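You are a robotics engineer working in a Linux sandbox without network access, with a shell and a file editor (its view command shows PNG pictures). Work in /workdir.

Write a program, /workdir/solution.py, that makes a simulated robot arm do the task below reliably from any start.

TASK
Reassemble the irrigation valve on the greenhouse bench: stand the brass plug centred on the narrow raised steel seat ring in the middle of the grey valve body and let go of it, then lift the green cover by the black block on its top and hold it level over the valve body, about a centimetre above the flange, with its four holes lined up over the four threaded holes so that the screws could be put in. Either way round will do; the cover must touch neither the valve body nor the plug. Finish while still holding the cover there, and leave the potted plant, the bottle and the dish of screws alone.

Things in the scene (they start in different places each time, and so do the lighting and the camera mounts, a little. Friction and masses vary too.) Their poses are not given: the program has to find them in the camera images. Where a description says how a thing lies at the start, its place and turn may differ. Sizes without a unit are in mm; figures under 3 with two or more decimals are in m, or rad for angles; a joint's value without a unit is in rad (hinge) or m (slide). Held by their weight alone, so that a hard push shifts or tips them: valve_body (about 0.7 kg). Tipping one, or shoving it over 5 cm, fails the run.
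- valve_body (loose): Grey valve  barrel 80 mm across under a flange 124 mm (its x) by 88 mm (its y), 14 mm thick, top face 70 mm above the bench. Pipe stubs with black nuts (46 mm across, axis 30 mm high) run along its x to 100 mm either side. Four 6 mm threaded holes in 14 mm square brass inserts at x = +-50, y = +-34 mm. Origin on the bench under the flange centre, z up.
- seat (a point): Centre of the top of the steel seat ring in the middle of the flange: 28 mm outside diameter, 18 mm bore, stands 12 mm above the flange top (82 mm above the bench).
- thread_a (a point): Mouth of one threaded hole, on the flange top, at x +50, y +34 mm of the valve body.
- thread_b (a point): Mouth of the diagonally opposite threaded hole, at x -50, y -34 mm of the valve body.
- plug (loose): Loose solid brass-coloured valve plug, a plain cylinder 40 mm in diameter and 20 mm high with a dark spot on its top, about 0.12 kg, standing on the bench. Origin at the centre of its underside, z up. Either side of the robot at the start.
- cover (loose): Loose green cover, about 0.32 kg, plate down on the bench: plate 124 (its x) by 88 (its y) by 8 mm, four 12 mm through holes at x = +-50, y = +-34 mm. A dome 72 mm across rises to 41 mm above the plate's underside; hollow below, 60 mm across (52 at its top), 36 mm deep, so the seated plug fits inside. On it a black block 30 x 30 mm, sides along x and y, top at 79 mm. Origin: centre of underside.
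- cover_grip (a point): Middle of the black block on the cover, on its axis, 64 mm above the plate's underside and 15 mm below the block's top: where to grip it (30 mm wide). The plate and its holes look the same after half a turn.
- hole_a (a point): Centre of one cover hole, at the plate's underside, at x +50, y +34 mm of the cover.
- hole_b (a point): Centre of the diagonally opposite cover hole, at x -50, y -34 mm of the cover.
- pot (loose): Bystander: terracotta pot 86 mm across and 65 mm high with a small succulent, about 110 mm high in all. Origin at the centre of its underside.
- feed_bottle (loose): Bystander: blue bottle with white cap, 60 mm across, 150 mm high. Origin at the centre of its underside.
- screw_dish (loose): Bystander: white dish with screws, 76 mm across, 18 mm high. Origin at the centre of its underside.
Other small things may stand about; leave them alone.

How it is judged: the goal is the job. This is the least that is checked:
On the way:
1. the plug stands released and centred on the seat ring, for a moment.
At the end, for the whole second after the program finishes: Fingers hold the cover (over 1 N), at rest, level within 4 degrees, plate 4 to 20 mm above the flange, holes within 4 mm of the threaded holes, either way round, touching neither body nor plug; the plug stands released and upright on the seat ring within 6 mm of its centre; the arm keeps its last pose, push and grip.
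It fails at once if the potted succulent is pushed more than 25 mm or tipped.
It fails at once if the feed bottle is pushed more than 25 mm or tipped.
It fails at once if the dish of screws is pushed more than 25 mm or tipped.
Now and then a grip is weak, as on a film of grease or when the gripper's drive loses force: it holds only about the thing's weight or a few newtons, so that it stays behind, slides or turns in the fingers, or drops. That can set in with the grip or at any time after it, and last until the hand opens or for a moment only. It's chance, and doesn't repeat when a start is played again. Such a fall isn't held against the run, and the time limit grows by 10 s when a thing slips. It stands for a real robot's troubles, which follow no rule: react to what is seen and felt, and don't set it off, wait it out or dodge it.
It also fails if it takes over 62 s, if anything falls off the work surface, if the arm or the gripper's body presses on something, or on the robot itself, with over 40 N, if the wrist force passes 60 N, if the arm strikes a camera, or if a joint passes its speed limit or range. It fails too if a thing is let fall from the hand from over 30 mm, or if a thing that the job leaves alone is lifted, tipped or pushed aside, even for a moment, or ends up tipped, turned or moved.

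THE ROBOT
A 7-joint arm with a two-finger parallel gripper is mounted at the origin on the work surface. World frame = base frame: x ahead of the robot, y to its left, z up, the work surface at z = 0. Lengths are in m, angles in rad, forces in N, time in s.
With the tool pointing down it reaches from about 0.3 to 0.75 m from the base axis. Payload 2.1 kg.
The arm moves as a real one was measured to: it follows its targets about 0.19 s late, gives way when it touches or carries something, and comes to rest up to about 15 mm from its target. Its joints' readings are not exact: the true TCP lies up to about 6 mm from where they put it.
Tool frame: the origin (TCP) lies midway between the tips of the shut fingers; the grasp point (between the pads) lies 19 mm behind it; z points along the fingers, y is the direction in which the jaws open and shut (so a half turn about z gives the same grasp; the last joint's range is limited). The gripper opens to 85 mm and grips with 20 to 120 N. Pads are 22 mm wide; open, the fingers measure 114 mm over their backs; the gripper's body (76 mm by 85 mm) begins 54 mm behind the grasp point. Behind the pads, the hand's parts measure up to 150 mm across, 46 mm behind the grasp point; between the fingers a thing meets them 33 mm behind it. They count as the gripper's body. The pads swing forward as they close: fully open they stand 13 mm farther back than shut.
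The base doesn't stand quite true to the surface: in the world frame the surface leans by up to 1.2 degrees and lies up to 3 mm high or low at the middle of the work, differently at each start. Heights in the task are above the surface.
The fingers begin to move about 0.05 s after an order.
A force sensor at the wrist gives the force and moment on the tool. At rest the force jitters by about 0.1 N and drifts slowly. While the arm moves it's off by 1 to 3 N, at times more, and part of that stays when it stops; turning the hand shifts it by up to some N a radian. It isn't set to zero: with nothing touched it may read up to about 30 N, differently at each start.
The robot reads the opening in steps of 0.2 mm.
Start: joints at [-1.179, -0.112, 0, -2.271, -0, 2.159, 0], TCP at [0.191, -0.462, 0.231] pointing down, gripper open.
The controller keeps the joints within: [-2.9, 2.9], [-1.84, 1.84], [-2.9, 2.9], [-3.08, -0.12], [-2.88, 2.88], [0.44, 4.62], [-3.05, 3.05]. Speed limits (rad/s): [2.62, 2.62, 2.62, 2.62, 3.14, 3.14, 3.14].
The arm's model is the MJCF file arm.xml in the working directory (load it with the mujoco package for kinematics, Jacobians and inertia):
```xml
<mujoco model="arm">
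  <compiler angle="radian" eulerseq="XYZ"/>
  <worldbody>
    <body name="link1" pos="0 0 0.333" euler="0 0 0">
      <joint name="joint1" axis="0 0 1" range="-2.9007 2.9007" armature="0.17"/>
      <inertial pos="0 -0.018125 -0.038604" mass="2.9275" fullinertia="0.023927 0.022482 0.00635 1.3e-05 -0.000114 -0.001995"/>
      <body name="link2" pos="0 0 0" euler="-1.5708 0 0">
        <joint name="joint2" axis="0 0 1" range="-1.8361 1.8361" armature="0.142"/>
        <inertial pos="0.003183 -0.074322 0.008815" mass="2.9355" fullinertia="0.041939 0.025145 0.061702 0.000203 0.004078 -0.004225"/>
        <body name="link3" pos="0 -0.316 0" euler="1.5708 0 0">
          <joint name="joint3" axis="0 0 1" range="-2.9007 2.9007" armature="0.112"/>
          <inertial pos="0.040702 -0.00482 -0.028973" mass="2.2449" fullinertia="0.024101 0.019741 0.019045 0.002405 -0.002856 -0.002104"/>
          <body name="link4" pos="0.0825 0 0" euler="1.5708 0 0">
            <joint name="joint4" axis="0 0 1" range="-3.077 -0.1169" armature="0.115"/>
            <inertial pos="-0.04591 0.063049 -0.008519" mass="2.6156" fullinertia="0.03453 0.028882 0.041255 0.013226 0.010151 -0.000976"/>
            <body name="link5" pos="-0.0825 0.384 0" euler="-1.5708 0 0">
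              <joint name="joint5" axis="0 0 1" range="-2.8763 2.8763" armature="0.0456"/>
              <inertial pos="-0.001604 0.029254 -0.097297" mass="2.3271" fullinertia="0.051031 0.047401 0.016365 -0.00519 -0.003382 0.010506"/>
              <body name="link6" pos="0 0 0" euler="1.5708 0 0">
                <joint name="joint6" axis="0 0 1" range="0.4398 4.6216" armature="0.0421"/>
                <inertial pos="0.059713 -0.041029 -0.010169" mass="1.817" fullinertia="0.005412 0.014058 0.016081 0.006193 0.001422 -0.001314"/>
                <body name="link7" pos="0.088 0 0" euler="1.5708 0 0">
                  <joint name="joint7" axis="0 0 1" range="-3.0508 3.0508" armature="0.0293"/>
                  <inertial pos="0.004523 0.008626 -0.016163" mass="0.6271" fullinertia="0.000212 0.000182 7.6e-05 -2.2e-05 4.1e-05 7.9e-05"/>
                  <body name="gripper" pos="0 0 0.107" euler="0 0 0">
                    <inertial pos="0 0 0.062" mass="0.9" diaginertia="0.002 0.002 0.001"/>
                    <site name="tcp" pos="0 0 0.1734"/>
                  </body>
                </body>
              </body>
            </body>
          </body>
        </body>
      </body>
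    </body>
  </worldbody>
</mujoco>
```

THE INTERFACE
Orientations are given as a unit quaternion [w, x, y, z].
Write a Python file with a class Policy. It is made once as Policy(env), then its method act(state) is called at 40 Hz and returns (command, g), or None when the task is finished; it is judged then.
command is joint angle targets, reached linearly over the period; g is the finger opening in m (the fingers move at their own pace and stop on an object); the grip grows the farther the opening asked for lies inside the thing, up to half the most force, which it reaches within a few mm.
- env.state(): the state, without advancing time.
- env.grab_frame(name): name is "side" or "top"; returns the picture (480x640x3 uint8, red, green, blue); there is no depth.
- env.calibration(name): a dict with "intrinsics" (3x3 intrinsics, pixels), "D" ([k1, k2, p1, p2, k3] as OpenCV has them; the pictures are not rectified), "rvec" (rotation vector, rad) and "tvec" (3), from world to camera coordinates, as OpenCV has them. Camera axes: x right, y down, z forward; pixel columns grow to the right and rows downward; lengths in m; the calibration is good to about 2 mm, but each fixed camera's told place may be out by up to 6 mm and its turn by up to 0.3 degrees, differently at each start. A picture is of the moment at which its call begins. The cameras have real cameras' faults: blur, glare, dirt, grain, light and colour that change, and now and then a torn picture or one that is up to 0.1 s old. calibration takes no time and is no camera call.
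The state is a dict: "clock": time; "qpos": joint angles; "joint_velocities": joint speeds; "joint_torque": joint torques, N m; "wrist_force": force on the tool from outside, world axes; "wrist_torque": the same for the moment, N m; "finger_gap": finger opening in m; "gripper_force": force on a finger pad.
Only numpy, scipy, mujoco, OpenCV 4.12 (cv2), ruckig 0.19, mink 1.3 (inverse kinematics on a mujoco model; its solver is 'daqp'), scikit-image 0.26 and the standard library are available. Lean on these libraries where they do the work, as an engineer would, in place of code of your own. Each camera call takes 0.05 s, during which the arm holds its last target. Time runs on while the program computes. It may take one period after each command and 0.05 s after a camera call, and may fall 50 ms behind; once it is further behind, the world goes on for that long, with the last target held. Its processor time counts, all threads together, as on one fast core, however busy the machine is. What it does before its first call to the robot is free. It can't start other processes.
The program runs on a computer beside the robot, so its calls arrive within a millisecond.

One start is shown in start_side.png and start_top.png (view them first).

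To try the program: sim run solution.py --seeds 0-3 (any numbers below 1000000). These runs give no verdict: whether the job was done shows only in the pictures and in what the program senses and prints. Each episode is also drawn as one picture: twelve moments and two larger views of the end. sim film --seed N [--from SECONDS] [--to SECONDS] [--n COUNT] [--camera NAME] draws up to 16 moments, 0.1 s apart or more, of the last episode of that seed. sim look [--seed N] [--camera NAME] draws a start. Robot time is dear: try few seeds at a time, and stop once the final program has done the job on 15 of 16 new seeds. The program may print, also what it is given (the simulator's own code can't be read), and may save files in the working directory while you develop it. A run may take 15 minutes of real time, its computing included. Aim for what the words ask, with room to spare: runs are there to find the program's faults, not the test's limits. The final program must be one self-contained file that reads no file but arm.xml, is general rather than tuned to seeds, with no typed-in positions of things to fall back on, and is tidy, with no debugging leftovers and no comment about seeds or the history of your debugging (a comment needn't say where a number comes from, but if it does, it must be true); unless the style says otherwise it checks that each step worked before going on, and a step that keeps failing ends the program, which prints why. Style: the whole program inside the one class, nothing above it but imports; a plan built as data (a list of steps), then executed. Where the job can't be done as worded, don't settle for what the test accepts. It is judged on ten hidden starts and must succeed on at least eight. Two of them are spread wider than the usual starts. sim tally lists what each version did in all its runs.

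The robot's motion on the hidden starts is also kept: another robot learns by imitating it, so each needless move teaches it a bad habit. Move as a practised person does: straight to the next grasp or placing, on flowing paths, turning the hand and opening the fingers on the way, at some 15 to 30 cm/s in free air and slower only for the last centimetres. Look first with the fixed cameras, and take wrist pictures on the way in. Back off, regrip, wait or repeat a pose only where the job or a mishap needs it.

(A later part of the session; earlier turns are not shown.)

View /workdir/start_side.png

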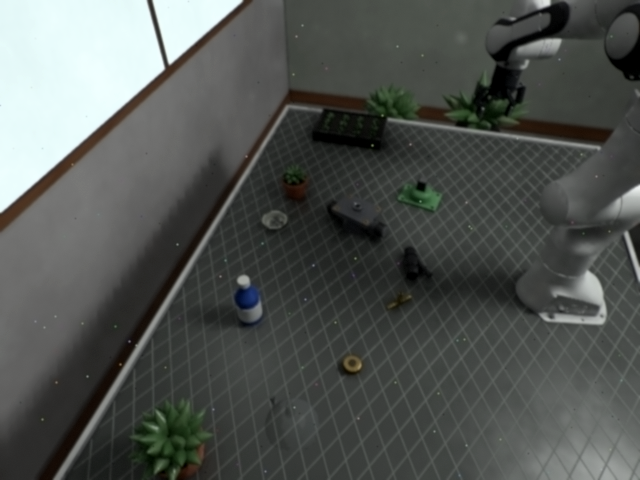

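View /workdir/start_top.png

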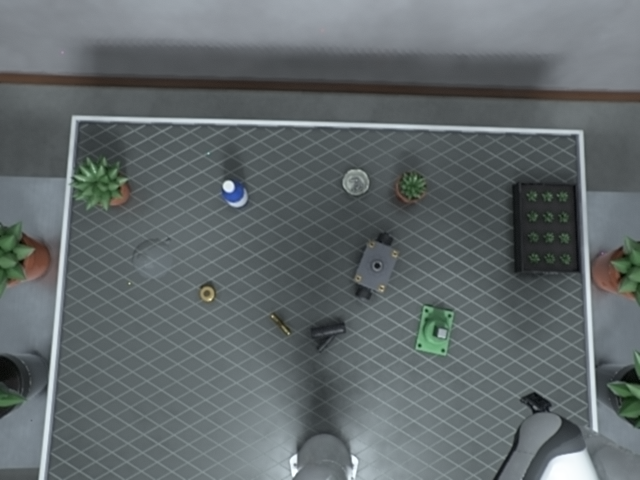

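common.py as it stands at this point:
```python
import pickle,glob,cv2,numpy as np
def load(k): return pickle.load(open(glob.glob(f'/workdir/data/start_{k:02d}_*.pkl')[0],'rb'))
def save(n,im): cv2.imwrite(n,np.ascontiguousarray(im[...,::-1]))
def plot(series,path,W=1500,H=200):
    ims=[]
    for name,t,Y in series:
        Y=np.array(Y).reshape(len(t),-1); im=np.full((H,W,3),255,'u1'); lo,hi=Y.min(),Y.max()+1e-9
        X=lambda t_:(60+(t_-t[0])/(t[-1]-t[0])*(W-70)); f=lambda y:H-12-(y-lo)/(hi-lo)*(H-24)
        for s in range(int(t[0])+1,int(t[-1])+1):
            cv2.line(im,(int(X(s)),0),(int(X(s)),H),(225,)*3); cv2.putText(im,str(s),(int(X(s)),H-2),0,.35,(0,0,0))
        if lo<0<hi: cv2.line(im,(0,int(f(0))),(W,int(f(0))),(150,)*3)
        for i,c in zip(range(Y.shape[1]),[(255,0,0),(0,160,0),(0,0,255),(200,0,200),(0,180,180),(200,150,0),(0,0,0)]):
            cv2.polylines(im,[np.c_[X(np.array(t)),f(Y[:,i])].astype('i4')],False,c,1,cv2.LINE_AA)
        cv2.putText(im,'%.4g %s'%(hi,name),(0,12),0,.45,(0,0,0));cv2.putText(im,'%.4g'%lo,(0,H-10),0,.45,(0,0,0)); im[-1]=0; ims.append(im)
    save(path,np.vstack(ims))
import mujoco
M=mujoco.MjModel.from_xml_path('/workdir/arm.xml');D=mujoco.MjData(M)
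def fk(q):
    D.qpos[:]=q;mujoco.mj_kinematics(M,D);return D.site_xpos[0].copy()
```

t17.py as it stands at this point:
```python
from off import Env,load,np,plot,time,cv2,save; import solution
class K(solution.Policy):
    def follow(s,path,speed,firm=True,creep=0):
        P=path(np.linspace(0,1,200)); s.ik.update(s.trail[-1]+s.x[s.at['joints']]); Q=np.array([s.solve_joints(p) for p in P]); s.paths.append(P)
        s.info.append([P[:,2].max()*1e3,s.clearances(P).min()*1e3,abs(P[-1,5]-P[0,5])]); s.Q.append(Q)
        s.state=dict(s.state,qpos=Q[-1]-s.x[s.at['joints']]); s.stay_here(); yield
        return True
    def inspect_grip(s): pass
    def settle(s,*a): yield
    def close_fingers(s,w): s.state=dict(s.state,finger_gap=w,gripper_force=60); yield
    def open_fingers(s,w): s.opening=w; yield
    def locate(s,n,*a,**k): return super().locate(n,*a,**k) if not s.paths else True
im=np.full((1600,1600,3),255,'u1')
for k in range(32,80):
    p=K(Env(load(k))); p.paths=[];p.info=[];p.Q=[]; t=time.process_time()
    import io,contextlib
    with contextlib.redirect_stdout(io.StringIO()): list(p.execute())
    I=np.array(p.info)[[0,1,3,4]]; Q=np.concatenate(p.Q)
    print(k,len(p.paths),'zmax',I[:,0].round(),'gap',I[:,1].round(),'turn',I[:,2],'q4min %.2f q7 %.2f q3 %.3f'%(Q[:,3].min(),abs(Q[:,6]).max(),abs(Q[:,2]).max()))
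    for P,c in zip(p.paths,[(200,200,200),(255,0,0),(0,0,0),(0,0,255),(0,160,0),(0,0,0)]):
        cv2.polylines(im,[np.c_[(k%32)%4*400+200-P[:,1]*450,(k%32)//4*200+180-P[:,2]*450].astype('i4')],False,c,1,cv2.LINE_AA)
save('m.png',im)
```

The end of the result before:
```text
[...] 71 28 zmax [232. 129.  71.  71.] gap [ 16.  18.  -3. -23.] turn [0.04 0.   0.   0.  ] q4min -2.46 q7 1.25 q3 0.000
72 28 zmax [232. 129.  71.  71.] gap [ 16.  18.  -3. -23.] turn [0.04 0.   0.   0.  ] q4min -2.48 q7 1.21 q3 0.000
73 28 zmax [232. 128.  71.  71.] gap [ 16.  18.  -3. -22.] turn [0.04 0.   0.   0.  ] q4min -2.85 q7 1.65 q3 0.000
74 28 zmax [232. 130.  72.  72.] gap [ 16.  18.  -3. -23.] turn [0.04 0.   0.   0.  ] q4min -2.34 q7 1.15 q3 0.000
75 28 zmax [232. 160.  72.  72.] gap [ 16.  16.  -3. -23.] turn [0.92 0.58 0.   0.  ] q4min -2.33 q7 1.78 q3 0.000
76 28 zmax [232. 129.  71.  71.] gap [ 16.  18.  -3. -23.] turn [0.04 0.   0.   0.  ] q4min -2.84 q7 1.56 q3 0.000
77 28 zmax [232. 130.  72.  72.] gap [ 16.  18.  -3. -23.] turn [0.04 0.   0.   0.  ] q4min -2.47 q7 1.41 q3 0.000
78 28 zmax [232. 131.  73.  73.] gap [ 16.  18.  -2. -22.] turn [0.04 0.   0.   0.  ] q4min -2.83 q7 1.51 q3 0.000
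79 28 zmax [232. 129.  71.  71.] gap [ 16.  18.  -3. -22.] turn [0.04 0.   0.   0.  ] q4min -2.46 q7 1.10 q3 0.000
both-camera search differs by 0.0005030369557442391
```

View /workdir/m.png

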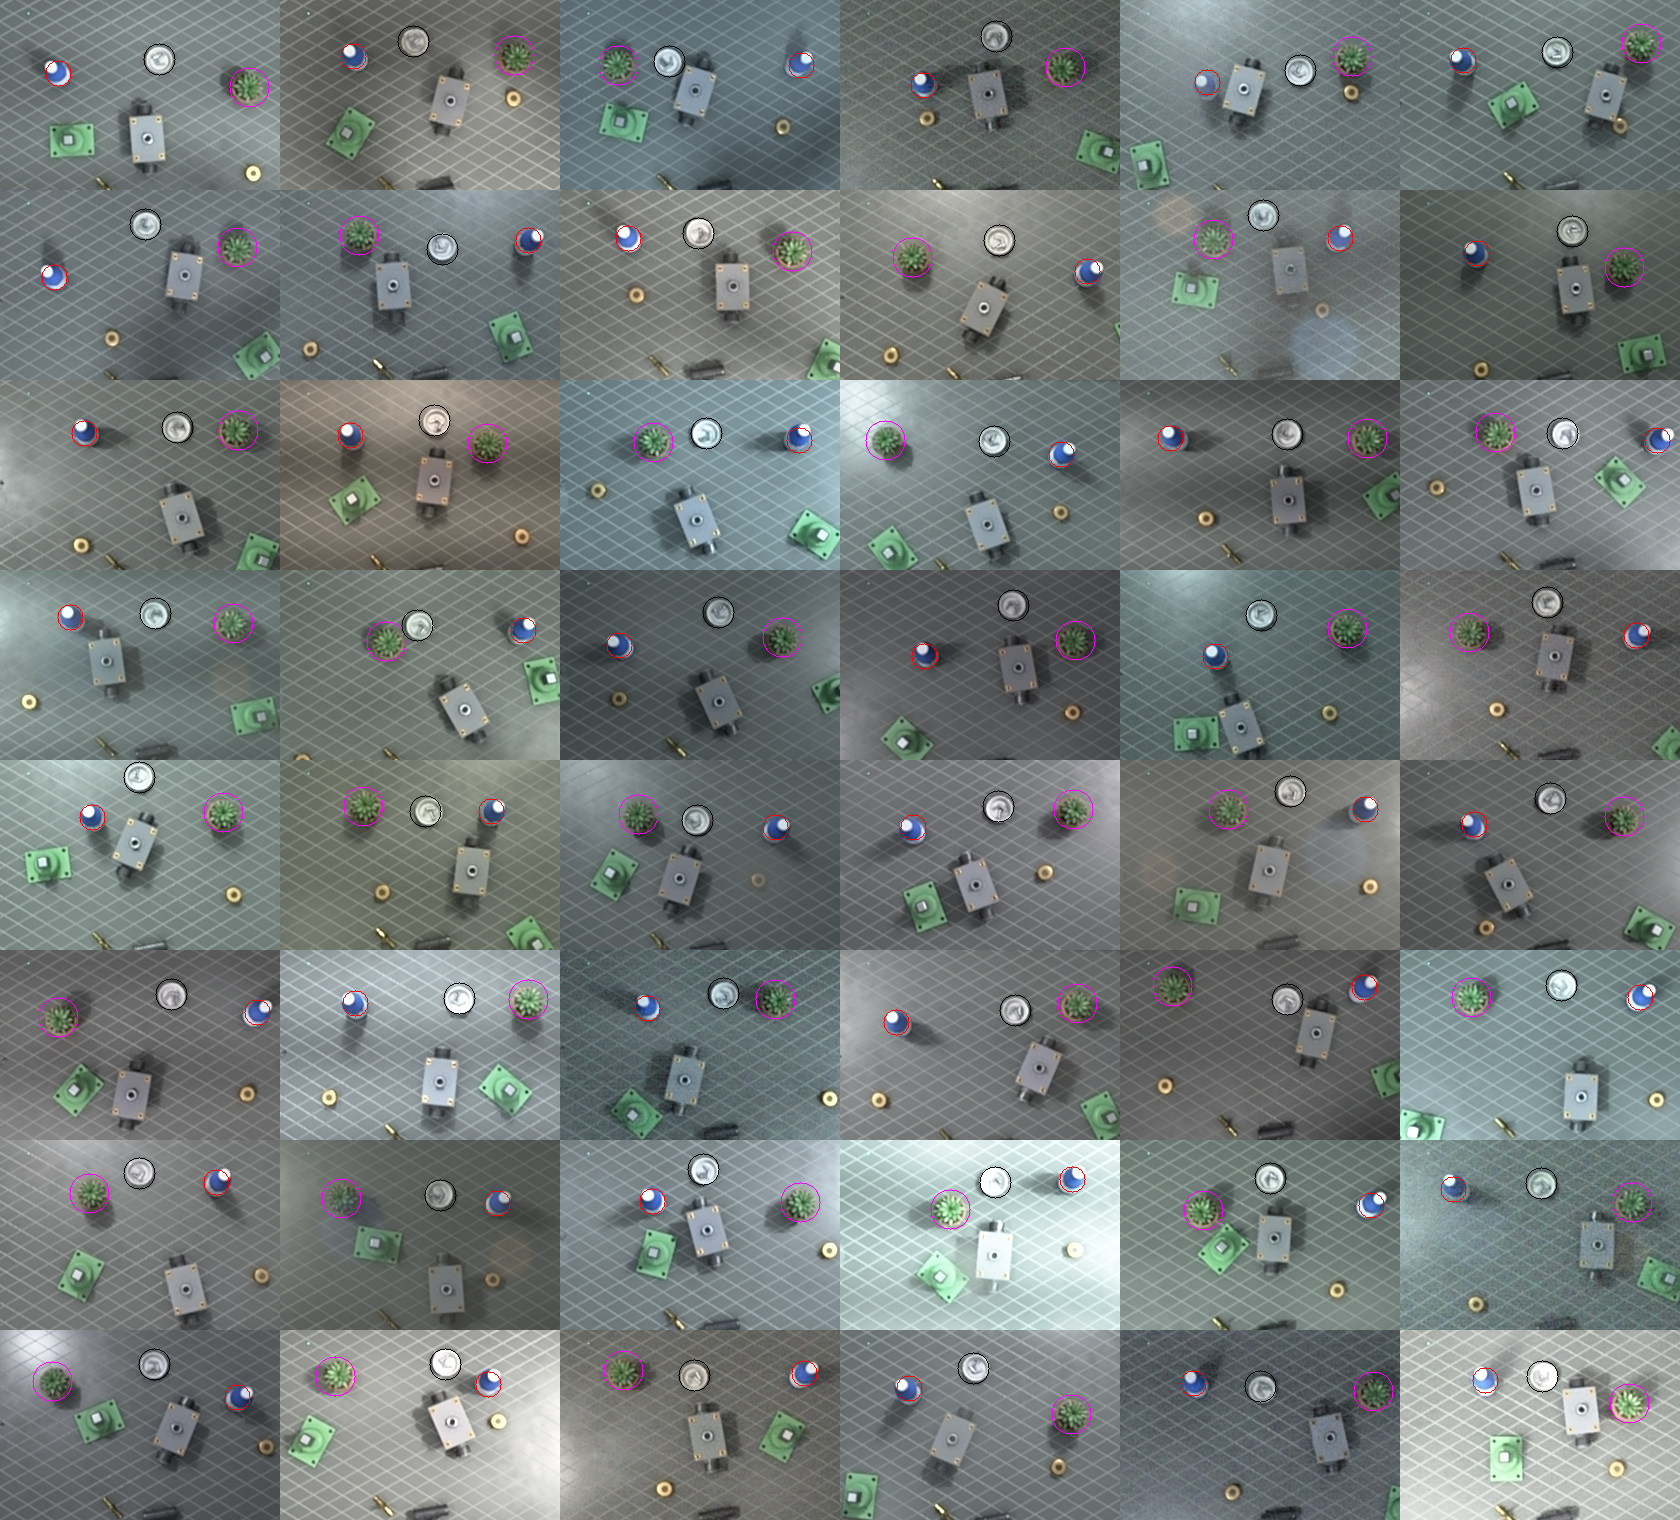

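```bash
cd /workdir && export OMP_NUM_THREADS=1
python - <<'E'
s=open('t17.py').read()
s=s.replace("P=path(np.linspace(0,1,200));","P=path(np.linspace(0,1,200)); P=P[P[:,2]>=P[-1,2]+.02] if creep else P;")
s=s.replace("range(32,80)","range(80)").replace("    print(k,len","    G=[p2 for p2 in p.where]\n    if I[:,1].min()<8 or len(p.paths)!=6 or I[:,0].max()>240 or I[1:,0].max()>200: print(k,[G[i] for i in (0,1,3,4)],len")
s=s.replace("s.Q.append(Q)","s.Q.append(Q); C=s.clearances(P); s.where.append(tuple(int(a) for a in np.unravel_index(C.argmin(),C.shape)))").replace("p.Q=[];","p.Q=[];p.where=[];")
open('t17.py','w').write(s)
E
python t17.py; sim look --seed 204 --camera top; sim look --seed 203 --camera top
```

```text
0 [(185, 1, 9), (199, 8, 2), (199, 0, 7), (199, 8, 5)] 6 zmax [232. 130. 134. 198.] gap [16. 18.  8. 22.] turn [0.04 0.   0.18 1.02] q4min -2.77 q7 2.16 q3 0.000
1 [(199, 3, 9), (199, 8, 2), (7, 1, 9), (199, 8, 5)] 6 zmax [232. 130. 135. 198.] gap [16. 18.  8. 22.] turn [0.04 0.   0.24 0.34] q4min -2.89 q7 1.86 q3 0.000
2 [(185, 1, 9), (199, 8, 2), (199, 0, 7), (199, 8, 5)] 6 zmax [232. 129. 134. 197.] gap [16. 18.  8. 22.] turn [0.04 0.   0.46 0.35] q4min -2.78 q7 1.80 q3 0.000
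3 [(185, 1, 9), (199, 8, 2), (199, 0, 7), (199, 8, 5)] 6 zmax [232. 130. 135. 198.] gap [16. 18.  8. 22.] turn [0.04 0.03 0.19 0.64] q4min -2.83 q7 1.58 q3 0.000
4 [(185, 1, 9), (199, 8, 2), (199, 0, 7), (199, 8, 5)] 6 zmax [232. 130. 135. 198.] gap [16. 18.  8. 22.] turn [0.04 0.   0.55 0.28] q4min -2.70 q7 1.57 q3 0.000
5 [(185, 1, 9), (199, 8, 2), (199, 0, 7), (199, 8, 5)] 6 zmax [232. 131. 136. 199.] gap [16. 18.  8. 22.] turn [0.04 0.   0.11 0.46] q4min -2.59 q7 1.98 q3 0.000
6 [(185, 1, 9), (199, 8, 2), (199, 0, 7), (199, 8, 5)] 6 zmax [232. 130. 135. 198.] gap [16. 18.  8. 22.] turn [0.04 0.   0.79 1.42] q4min -2.87 q7 1.79 q3 0.000
7 [(199, 6, 1), (0, 6, 1), (199, 0, 7), (199, 8, 5)] 6 zmax [232. 129. 134. 197.] gap [ 4.  4.  8. 22.] turn [0.22 0.   0.78 0.68] q4min -2.55 q7 1.21 q3 0.000
8 [(185, 1, 9), (199, 8, 2), (199, 0, 7), (199, 9, 5)] 6 zmax [232. 130. 135. 198.] gap [16. 18.  8. 22.] turn [0.04 0.   0.03 1.07] q4min -2.34 q7 1.84 q3 0.000
9 [(185, 1, 9), (199, 8, 2), (199, 0, 7), (199, 8, 5)] 6 zmax [232. 130. 135. 198.] gap [16. 18.  8. 22.] turn [0.04 0.02 0.93 0.98] q4min -2.48 q7 1.50 q3 0.000
10 [(185, 1, 9), (199, 8, 2), (7, 1, 9), (199, 8, 5)] 6 zmax [232. 129. 133. 196.] gap [16. 18.  7. 22.] turn [0.04 0.   0.07 0.94] q4min -2.83 q7 1.53 q3 0.000
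11 [(185, 3, 9), (199, 8, 2), (199, 0, 7), (199, 8, 5)] 6 zmax [232. 130. 134. 198.] gap [16. 18.  8. 22.] turn [0.04 0.01 0.14 0.94] q4min -2.44 q7 2.25 q3 0.000
12 [(185, 1, 9), (199, 8, 2), (199, 0, 7), (199, 8, 5)] 6 zmax [232. 130. 136. 198.] gap [16. 18.  8. 22.] turn [0.04 0.   0.52 0.15] q4min -2.81 q7 1.86 q3 0.000
13 [(185, 1, 9), (199, 8, 2), (199, 0, 7), (199, 8, 5)] 6 zmax [232. 130. 134. 198.] gap [16. 18.  8. 22.] turn [0.04 0.   0.48 0.1 ] q4min -2.85 q7 1.87 q3 0.000
14 [(185, 1, 9), (199, 8, 2), (199, 0, 7), (199, 9, 7)] 6 zmax [232. 131. 136. 199.] gap [16. 18.  8. 19.] turn [1.26 1.   0.61 1.2 ] q4min -2.45 q7 2.20 q3 0.000
15 [(185, 1, 9), (199, 8, 2), (199, 0, 7), (199, 9, 5)] 6 zmax [232. 129. 135. 197.] gap [16. 18.  8. 22.] turn [0.04 0.02 0.27 0.51] q4min -2.47 q7 1.41 q3 0.000
16 [(185, 1, 9), (199, 8, 2), (199, 0, 7), (199, 8, 5)] 6 zmax [232. 130. 136. 198.] gap [16. 18.  8. 22.] turn [0.04 0.   0.19 0.88] q4min -2.73 q7 1.67 q3 0.000
17 [(199, 6, 10), (0, 6, 9), (199, 0, 7), (199, 8, 5)] 6 zmax [232. 220. 136. 198.] gap [ 7.  7.  8. 22.] turn [0.74 0.31 0.49 0.59] q4min -2.37 q7 1.68 q3 0.000
18 [(185, 1, 9), (199, 8, 2), (199, 0, 7), (199, 8, 5)] 6 zmax [232. 160. 135. 198.] gap [16. 18.  8. 22.] turn [0.04 0.   0.58 0.22] q4min -2.40 q7 1.38 q3 0.000
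19 [(185, 1, 9), (199, 8, 2), (199, 0, 7), (199, 8, 5)] 6 zmax [232. 131. 137. 199.] gap [16. 18.  8. 22.] turn [0.04 0.   0.62 0.17] q4min -2.51 q7 2.42 q3 0.000
20 [(185, 3, 9), (199, 8, 2), (199, 0, 7), (199, 8, 5)] 6 zmax [232. 130. 135. 198.] gap [16. 18.  8. 22.] turn [0.04 0.   0.27 0.06] q4min -2.32 q7 1.98 q3 0.000
21 [(185, 1, 9), (199, 8, 2), (199, 0, 7), (199, 9, 5)] 6 zmax [232. 130. 135. 198.] gap [16. 18.  8. 22.] turn [0.57 0.13 0.43 0.78] q4min -2.32 q7 1.62 q3 0.000
22 [(185, 1, 9), (199, 8, 2), (199, 0, 7), (199, 8, 5)] 6 zmax [232. 129. 134. 197.] gap [16. 18.  8. 22.] turn [0.04 0.   0.95 1.15] q4min -2.59 q7 1.45 q3 0.000
23 [(185, 1, 9), (199, 8, 2), (199, 0, 7), (199, 8, 5)] 6 zmax [232. 130. 135. 198.] gap [16. 18.  8. 22.] turn [0.04 0.   0.15 0.68] q4min -2.70 q7 1.71 q3 0.000
24 [(185, 1, 9), (199, 8, 2), (199, 0, 7), (199, 8, 5)] 6 zmax [232. 131. 135. 199.] gap [16. 18.  8. 22.] turn [0.04 0.04 0.27 0.57] q4min -2.76 q7 1.64 q3 0.000
25 [(185, 1, 9), (199, 8, 2), (7, 1, 9), (199, 9, 5)] 6 zmax [232. 130. 135. 198.] gap [16. 18.  7. 22.] turn [0.04 0.   0.56 1.04] q4min -2.83 q7 1.80 q3 0.000
26 [(185, 3, 9), (199, 8, 2), (199, 0, 7), (199, 8, 5)] 6 zmax [232. 130. 135. 198.] gap [16. 18.  8. 22.] turn [0.04 0.04 0.14 0.23] q4min -2.43 q7 1.70 q3 0.000
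27 [(185, 1, 9), (199, 8, 2), (199, 0, 7), (173, 8, 6)] 6 zmax [232. 129. 134. 242.] gap [16. 18.  8. 18.] turn [0.04 0.   0.6  0.45] q4min -2.84 q7 1.87 q3 0.000
28 [(185, 1, 9), (199, 8, 2), (199, 0, 7), (0, 8, 7)] 6 zmax [232. 130. 135. 198.] gap [16. 18.  8. 13.] turn [0.04 0.   0.4  0.36] q4min -2.86 q7 1.91 q3 0.000
29 [(185, 1, 9), (199, 8, 2), (7, 1, 9), (199, 9, 5)] 6 zmax [232. 129. 135. 197.] gap [16. 18.  8. 22.] turn [0.04 0.   0.62 1.61] q4min -2.84 q7 1.78 q3 0.000
30 [(185, 3, 9), (199, 8, 2), (199, 0, 7), (199, 8, 5)] 6 zmax [232. 130. 135. 198.] gap [16. 18.  8. 22.] turn [0.04 0.   0.11 1.43] q4min -2.50 q7 1.80 q3 0.000
31 [(185, 1, 9), (199, 8, 2), (199, 0, 7), (199, 9, 5)] 6 zmax [232. 131. 136. 199.] gap [16. 18.  8. 22.] turn [0.04 0.   0.5  1.69] q4min -2.89 q7 1.71 q3 0.000
32 [(185, 1, 9), (199, 8, 2), (199, 0, 7), (199, 9, 5)] 6 zmax [232. 130. 135. 198.] gap [16. 18.  8. 22.] turn [0.04 0.   0.28 1.59] q4min -2.44 q7 1.92 q3 0.000
33 [(199, 5, 11), (0, 5, 10), (199, 0, 7), (199, 8, 5)] 6 zmax [232. 131. 136. 199.] gap [13. 13.  8. 22.] turn [0.48 0.42 0.56 0.3 ] q4min -2.32 q7 1.06 q3 0.000
34 [(185, 1, 9), (199, 8, 2), (199, 0, 7), (199, 8, 5)] 6 zmax [232. 130. 135. 198.] gap [16. 18.  8. 22.] turn [0.04 0.   0.6  1.5 ] q4min -2.40 q7 2.25 q3 0.000
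35 [(197, 6, 10), (0, 6, 9), (199, 0, 7), (199, 9, 5)] 6 zmax [232. 219. 134. 197.] gap [-1. -1.  8. 22.] turn [0.48 0.38 0.72 1.03] q4min -2.66 q7 1.40 q3 0.000
36 [(197, 6, 11), (3, 6, 10), (199, 0, 7), (183, 9, 6)] 6 zmax [232. 130. 205. 243.] gap [-10. -10.   8.   3.] turn [0.48 0.31 0.32 0.51] q4min -2.30 q7 1.96 q3 0.000
37 [(199, 6, 1), (18, 8, 1), (199, 0, 7), (199, 8, 5)] 6 zmax [232. 129. 134. 197.] gap [ 5.  2.  8. 22.] turn [1.09 0.73 0.49 0.74] q4min -2.43 q7 1.94 q3 0.000
38 [(185, 1, 9), (199, 8, 2), (199, 0, 7), (199, 8, 5)] 6 zmax [232. 132. 136. 200.] gap [16. 18.  8. 22.] turn [0.04 0.   0.23 0.81] q4min -2.75 q7 1.50 q3 0.000
39 [(185, 1, 9), (199, 8, 2), (7, 1, 9), (199, 8, 5)] 6 zmax [232. 129. 134. 197.] gap [16. 18.  7. 22.] turn [0.04 0.   0.02 0.29] q4min -2.85 q7 1.87 q3 0.000
40 [(185, 1, 9), (199, 8, 2), (199, 0, 7), (199, 8, 5)] 6 zmax [232. 130. 135. 198.] gap [16. 18.  8. 22.] turn [0.04 0.   0.78 0.48] q4min -2.67 q7 1.55 q3 0.000
41 [(185, 1, 9), (199, 8, 2), (7, 1, 9), (199, 8, 5)] 6 zmax [232. 130. 135. 198.] gap [16. 18.  8. 22.] turn [0.04 0.   0.03 0.7 ] q4min -2.85 q7 1.84 q3 0.000
42 [(185, 1, 9), (199, 8, 2), (199, 0, 7), (23, 8, 7)] 6 zmax [232. 130. 135. 198.] gap [16. 18.  8. 22.] turn [0.57 0.26 1.35 1.3 ] q4min -2.47 q7 1.50 q3 0.000
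43 [(185, 1, 9), (199, 8, 2), (199, 0, 7), (199, 8, 5)] 6 zmax [232. 130. 136. 198.] gap [16. 18.  8. 22.] turn [0.04 0.   0.17 1.51] q4min -2.90 q7 1.72 q3 0.000
44 [(185, 1, 9), (199, 8, 2), (199, 0, 7), (199, 8, 5)] 6 zmax [232. 130. 135. 198.] gap [16. 18.  8. 22.] turn [0.04 0.02 0.71 0.67] q4min -2.86 q7 1.72 q3 0.000
45 [(185, 1, 9), (199, 8, 2), (199, 0, 7), (199, 8, 5)] 6 zmax [232. 131. 136. 199.] gap [16. 18.  8. 22.] turn [0.04 0.   0.3  0.82] q4min -2.39 q7 1.28 q3 0.000
46 [(185, 1, 9), (199, 8, 2), (199, 0, 7), (199, 8, 5)] 6 zmax [232. 130. 134. 198.] gap [16. 18.  8. 22.] turn [0.04 0.   0.65 0.59] q4min -2.74 q7 1.76 q3 0.000
47 [(185, 1, 9), (199, 8, 2), (199, 0, 7), (199, 8, 5)] 6 zmax [232. 130. 135. 198.] gap [16. 18.  8. 22.] turn [0.04 0.02 0.33 0.32] q4min -2.44 q7 1.49 q3 0.000
48 [(185, 1, 9), (199, 8, 2), (199, 0, 7), (199, 8, 5)] 6 zmax [232. 130. 136. 198.] gap [16. 18.  8. 22.] turn [0.04 0.01 0.27 1.06] q4min -2.81 q7 1.63 q3 0.000
49 [(185, 1, 9), (199, 8, 2), (199, 0, 7), (199, 8, 5)] 6 zmax [232. 130. 136. 198.] gap [16. 18.  8. 22.] turn [0.04 0.   0.41 0.6 ] q4min -2.74 q7 1.76 q3 0.000
50 [(185, 1, 9), (199, 8, 2), (7, 1, 9), (199, 8, 5)] 6 zmax [232. 128. 134. 196.] gap [16. 18.  7. 22.] turn [0.04 0.   0.16 1.52] q4min -2.83 q7 1.84 q3 0.000
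51 [(185, 1, 9), (199, 8, 2), (199, 0, 7), (199, 8, 5)] 6 zmax [232. 129. 134. 197.] gap [16. 18.  8. 22.] turn [0.04 0.05 0.12 0.3 ] q4min -2.90 q7 2.02 q3 0.000
52 [(185, 1, 9), (199, 8, 2), (199, 0, 7), (199, 8, 5)] 6 zmax [232. 130. 134. 198.] gap [16. 18.  8. 22.] turn [0.04 0.   0.11 1.54] q4min -2.79 q7 1.73 q3 0.000
53 [(185, 1, 9), (199, 8, 2), (199, 0, 7), (199, 8, 5)] 6 zmax [232. 129. 134. 197.] gap [16. 18.  8. 22.] turn [0.04 0.   0.51 0.69] q4min -2.45 q7 1.30 q3 0.000
54 [(185, 1, 9), (199, 8, 2), (199, 0, 7), (11, 8, 0)] 6 zmax [232. 130. 134. 198.] gap [ 16.  18.   8. -11.] turn [0.04 0.06 0.2  1.86] q4min -2.50 q7 1.98 q3 0.000
55 [(185, 1, 9), (199, 8, 2), (199, 0, 7), (199, 8, 5)] 6 zmax [232. 131. 135. 199.] gap [16. 18.  8. 22.] turn [0.04 0.   0.44 0.98] q4min -2.76 q7 1.76 q3 0.000
56 [(185, 1, 9), (199, 8, 2), (199, 0, 7), (150, 8, 6)] 6 zmax [232. 129. 135. 227.] gap [16. 18.  8. 20.] turn [0.04 0.   0.2  1.04] q4min -2.38 q7 1.88 q3 0.000
57 [(185, 1, 9), (199, 8, 2), (199, 0, 7), (199, 8, 5)] 6 zmax [232. 130. 135. 198.] gap [16. 18.  8. 22.] turn [0.04 0.   0.22 0.7 ] q4min -2.73 q7 1.49 q3 0.000
58 [(185, 1, 9), (199, 8, 2), (199, 0, 7), (199, 8, 5)] 6 zmax [232. 129. 134. 197.] gap [16. 18.  8. 22.] turn [0.04 0.   0.73 0.23] q4min -2.43 q7 1.38 q3 0.000
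59 [(185, 1, 9), (199, 8, 2), (199, 0, 7), (199, 8, 5)] 6 zmax [232. 130. 135. 198.] gap [16. 18.  8. 22.] turn [0.04 0.   0.   0.01] q4min -2.42 q7 1.62 q3 0.000
60 [(185, 1, 9), (199, 8, 2), (199, 0, 7), (199, 8, 5)] 6 zmax [232. 130. 135. 198.] gap [16. 18.  8. 22.] turn [0.04 0.   0.48 1.49] q4min -2.37 q7 2.16 q3 0.000
61 [(185, 1, 9), (199, 8, 2), (199, 0, 7), (199, 8, 5)] 6 zmax [232. 130. 134. 198.] gap [16. 18.  8. 22.] turn [0.04 0.   0.71 0.56] q4min -2.90 q7 1.64 q3 0.000
62 [(185, 1, 9), (199, 8, 2), (199, 0, 7), (199, 8, 5)] 6 zmax [232. 131. 136. 199.] gap [16. 18.  8. 22.] turn [0.04 0.03 0.52 0.53] q4min -2.41 q7 1.43 q3 0.000
63 [(185, 1, 9), (199, 8, 2), (199, 0, 7), (199, 8, 5)] 6 zmax [232. 130. 135. 198.] gap [16. 18.  8. 22.] turn [0.04 0.   0.53 0.98] q4min -2.84 q7 1.82 q3 0.000
64 [(185, 3, 9), (199, 8, 2), (199, 0, 7), (8, 9, 4)] 6 zmax [232. 130. 135. 198.] gap [16. 18.  8. 20.] turn [0.04 0.   0.49 1.07] q4min -2.49 q7 2.01 q3 0.000
65 [(185, 1, 9), (199, 8, 2), (199, 0, 7), (199, 8, 5)] 6 zmax [232. 128. 133. 196.] gap [16. 18.  8. 22.] turn [0.04 0.   0.14 0.88] q4min -2.83 q7 1.80 q3 0.000
66 [(185, 1, 9), (199, 8, 2), (199, 0, 7), (199, 8, 5)] 6 zmax [232. 129. 134. 197.] gap [16. 18.  8. 22.] turn [0.04 0.   0.04 0.98] q4min -2.83 q7 1.78 q3 0.000
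67 [(185, 1, 9), (199, 8, 2), (199, 0, 7), (199, 8, 5)] 6 zmax [232. 129. 135. 197.] gap [16. 18.  8. 22.] turn [0.04 0.04 1.04 1.41] q4min -2.59 q7 1.44 q3 0.000
68 [(185, 1, 9), (199, 8, 2), (199, 0, 7), (199, 8, 5)] 6 zmax [232. 130. 135. 198.] gap [16. 18.  8. 22.] turn [0.22 0.   0.63 0.69] q4min -2.52 q7 2.40 q3 0.000
69 [(185, 1, 9), (199, 8, 2), (199, 0, 7), (199, 8, 5)] 6 zmax [232. 129. 135. 197.] gap [16. 18.  8. 22.] turn [0.04 0.04 1.12 1.34] q4min -2.54 q7 1.41 q3 0.000
70 [(185, 1, 9), (199, 8, 2), (199, 0, 7), (0, 8, 6)] 6 zmax [232. 130. 135. 198.] gap [16. 18.  8. 20.] turn [0.04 0.   0.58 0.52] q4min -2.29 q7 2.13 q3 0.000
71 [(185, 1, 9), (199, 8, 2), (199, 0, 7), (18, 9, 1)] 6 zmax [232. 129. 134. 197.] gap [16. 18.  8. 16.] turn [0.04 0.   0.5  0.95] q4min -2.35 q7 1.69 q3 0.000
72 [(185, 1, 9), (199, 8, 2), (199, 0, 7), (0, 8, 7)] 6 zmax [232. 129. 134. 197.] gap [16. 18.  8. -1.] turn [0.04 0.   1.11 0.68] q4min -2.48 q7 2.56 q3 0.000
73 [(185, 1, 9), (199, 8, 2), (199, 0, 7), (199, 9, 5)] 6 zmax [232. 128. 133. 196.] gap [16. 18.  8. 22.] turn [0.04 0.   0.8  1.22] q4min -2.85 q7 1.65 q3 0.000
74 [(185, 1, 9), (199, 8, 2), (199, 0, 7), (199, 8, 5)] 6 zmax [232. 130. 135. 198.] gap [16. 18.  8. 22.] turn [0.04 0.   0.06 0.78] q4min -2.30 q7 1.43 q3 0.000
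75 [(199, 6, 10), (0, 6, 9), (199, 0, 7), (199, 8, 5)] 6 zmax [232. 160. 136. 198.] gap [16. 16.  8. 22.] turn [0.92 0.58 0.53 0.89] q4min -2.33 q7 2.58 q3 0.000
76 [(185, 1, 9), (199, 8, 2), (199, 0, 7), (199, 8, 5)] 6 zmax [232. 129. 134. 197.] gap [16. 18.  8. 22.] turn [0.04 0.   0.71 0.67] q4min -2.84 q7 1.56 q3 0.000
77 [(185, 1, 9), (199, 8, 2), (199, 0, 7), (199, 8, 5)] 6 zmax [232. 130. 135. 198.] gap [16. 18.  8. 22.] turn [0.04 0.   0.44 0.3 ] q4min -2.43 q7 2.39 q3 0.000
78 [(185, 1, 9), (199, 8, 2), (7, 1, 9), (199, 8, 5)] 6 zmax [232. 131. 136. 199.] gap [16. 18.  7. 22.] turn [0.04 0.   0.54 0.41] q4min -2.83 q7 1.51 q3 0.000
79 [(185, 1, 9), (199, 8, 2), (199, 0, 7), (199, 8, 5)] 6 zmax [232. 129. 134. 197.] gap [16. 18.  8. 22.] turn [0.04 0.   0.35 0.08] q4min -2.46 q7 1.81 q3 0.000
picture: /workdir/pics/look_9.png
picture: /workdir/pics/look_10.png
```

```bash
cd /workdir && sim run solution.py --seeds 203-205; sim run solution.py --seeds 222; sim tally | tail -3
```

```text
seed 203: ran (18.06 s, 0.18 s of it while the program computed)
  peaks (forces smoothed over 0.04 s; joint_speed as a share of its limit): {'wrist_N': 10.0, 'joint_speed': 0.29}
  printed:
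    4.4 s: bring plug: the grip has gone weak
    Done. Estimated: plug 1.0 mm off centre, cover 11.3 mm up, holes within 0.4 mm.
seed 204: ran (16.7 s, 0.35 s of it while the program computed)
  peaks (forces smoothed over 0.04 s; joint_speed as a share of its limit): {'wrist_N': 6.59, 'joint_speed': 0.26}
  printed:
    Done. Estimated: plug 1.1 mm off centre, cover 10.9 mm up, holes within 0.4 mm.
seed 205: ran (14.6 s, 0.2 s of it while the program computed)
  peaks (forces smoothed over 0.04 s; joint_speed as a share of its limit): {'wrist_N': 5.84, 'joint_speed': 0.33}
  printed:
    Done. Estimated: plug 2.4 mm off centre, cover 10.8 mm up, holes within 0.4 mm.
seed 203 drawn, picture: /workdir/pics/film_126_203.png
seed 204 drawn, picture: /workdir/pics/film_126_204.png
seed 205 drawn, picture: /workdir/pics/film_126_205.png
3 run
seed 222: ran (15.14 s, 0.19 s of it while the program computed)
  peaks (forces smoothed over 0.04 s; joint_speed as a share of its limit): {'wrist_N': 8.79, 'joint_speed': 0.45}
  printed:
    Done. Estimated: plug 1.7 mm off centre, cover 10.9 mm up, holes within 0.8 mm.
seed 222 drawn, picture: /workdir/pics/film_127_222.png
1 run
version 22, solution.py: 4 runs, on seeds 100-103; peak wrist force 12 N, highest fall 0 mm, largest shift of a thing to be left alone 0 mm
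version 23, dev.py: 1 runs, on seeds 103; peak wrist force 12 N, highest fall 0 mm, largest shift of a thing to be left alone 0 mm
version 24, solution.py as it stands: 4 runs, on seeds 203-205,222; peak wrist force 10 N, highest fall 0 mm, largest shift of a thing to be left alone 0 mm
```

```bash
cd /workdir && sim film --seed 204 --from 2.6 --to 4.4 --n 4 --camera side; sim film --seed 203 --from 3 --to 5.4 --n 4 --camera side
```

View /workdir/pics/film_126_204.png

View /workdir/pics/film_126_203.png

```text
picture: /workdir/pics/part_1_204.png
picture: /workdir/pics/part_2_203.png
```

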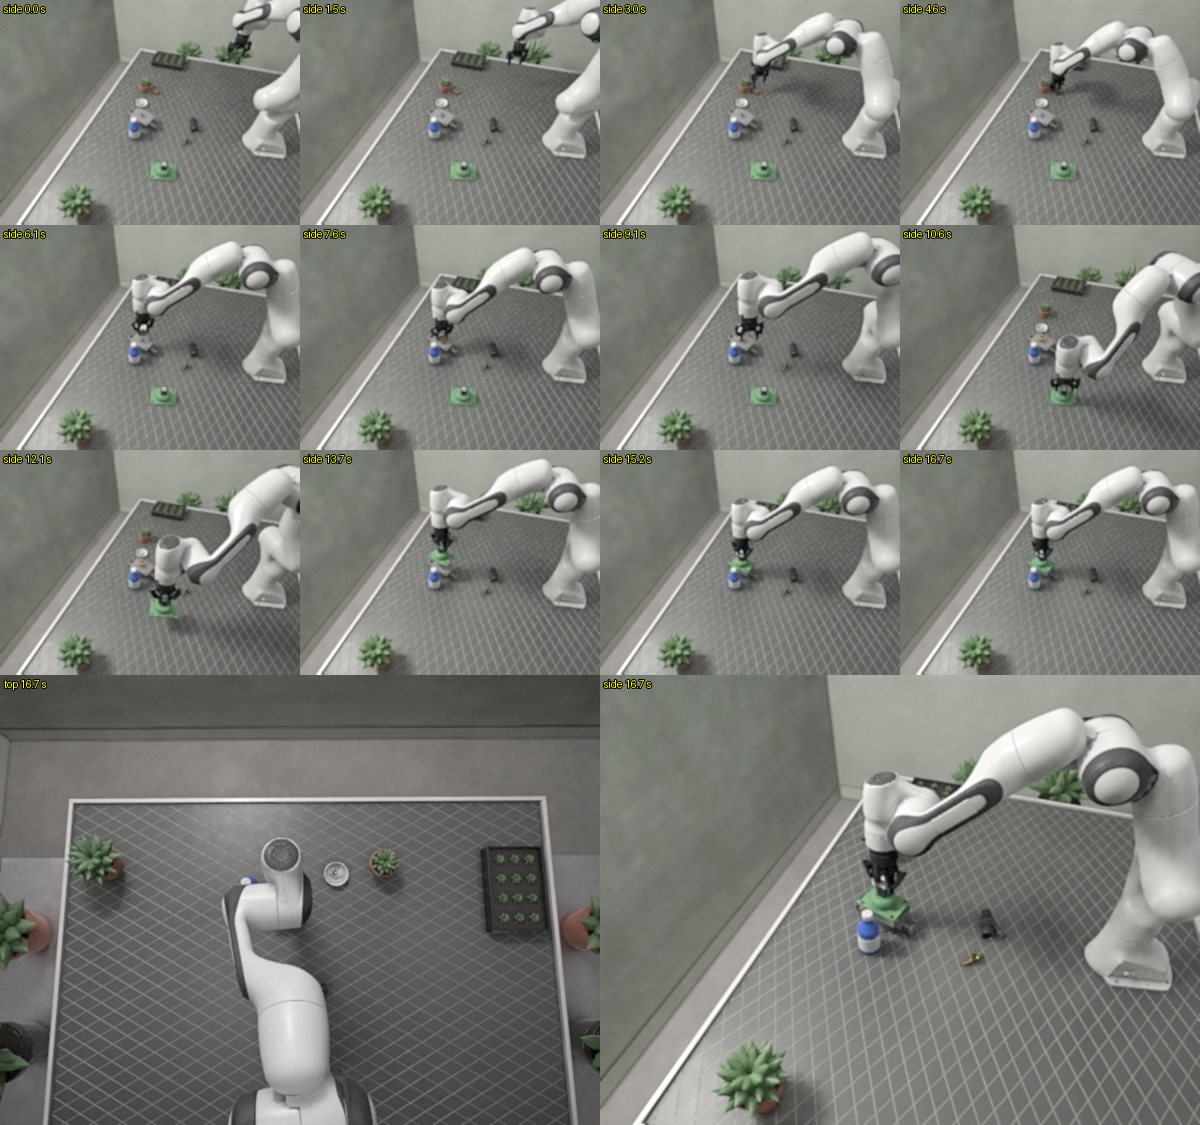

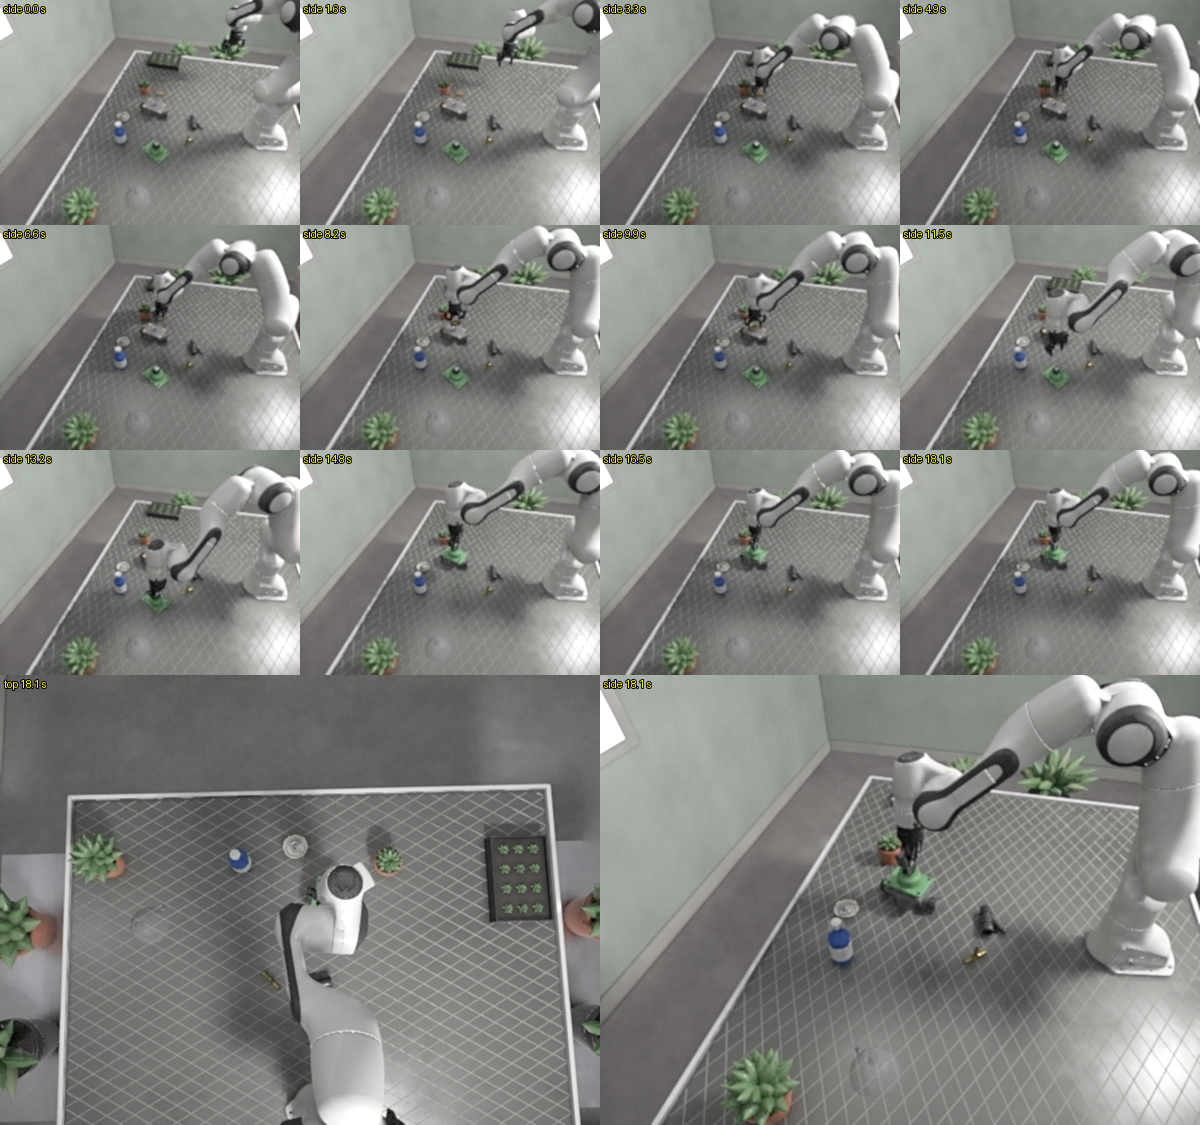

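```bash
cd /workdir && cat > t36.py <<'E'
from common import *; import subprocess
f=lambda im: (lambda a:(a-a.mean())/a.std())(cv2.GaussianBlur(im[140:330,180:460].astype('f4'),(0,0),2))
L={}
for s in [*range(200,208),*range(219,226),*range(237,244)]:
    o=subprocess.run(f'sim look --seed {s} --camera top',shell=True,capture_output=True,text=True).stdout.split()[-1]
    L[s]=f(cv2.resize(cv2.imread(o),(640,480))[...,::-1])
for k in (35,36,37,54,72):
    a=f(load(k)['fr']['top'][0]); print(k,max((round(float((a*b).mean()),2),s) for s,b in L.items()))
E
python t36.py
```

```text
35 (0.99, 202)
36 (1.0, 204)
37 (1.0, 205)
54 (1.0, 222)
72 (1.0, 240)
```

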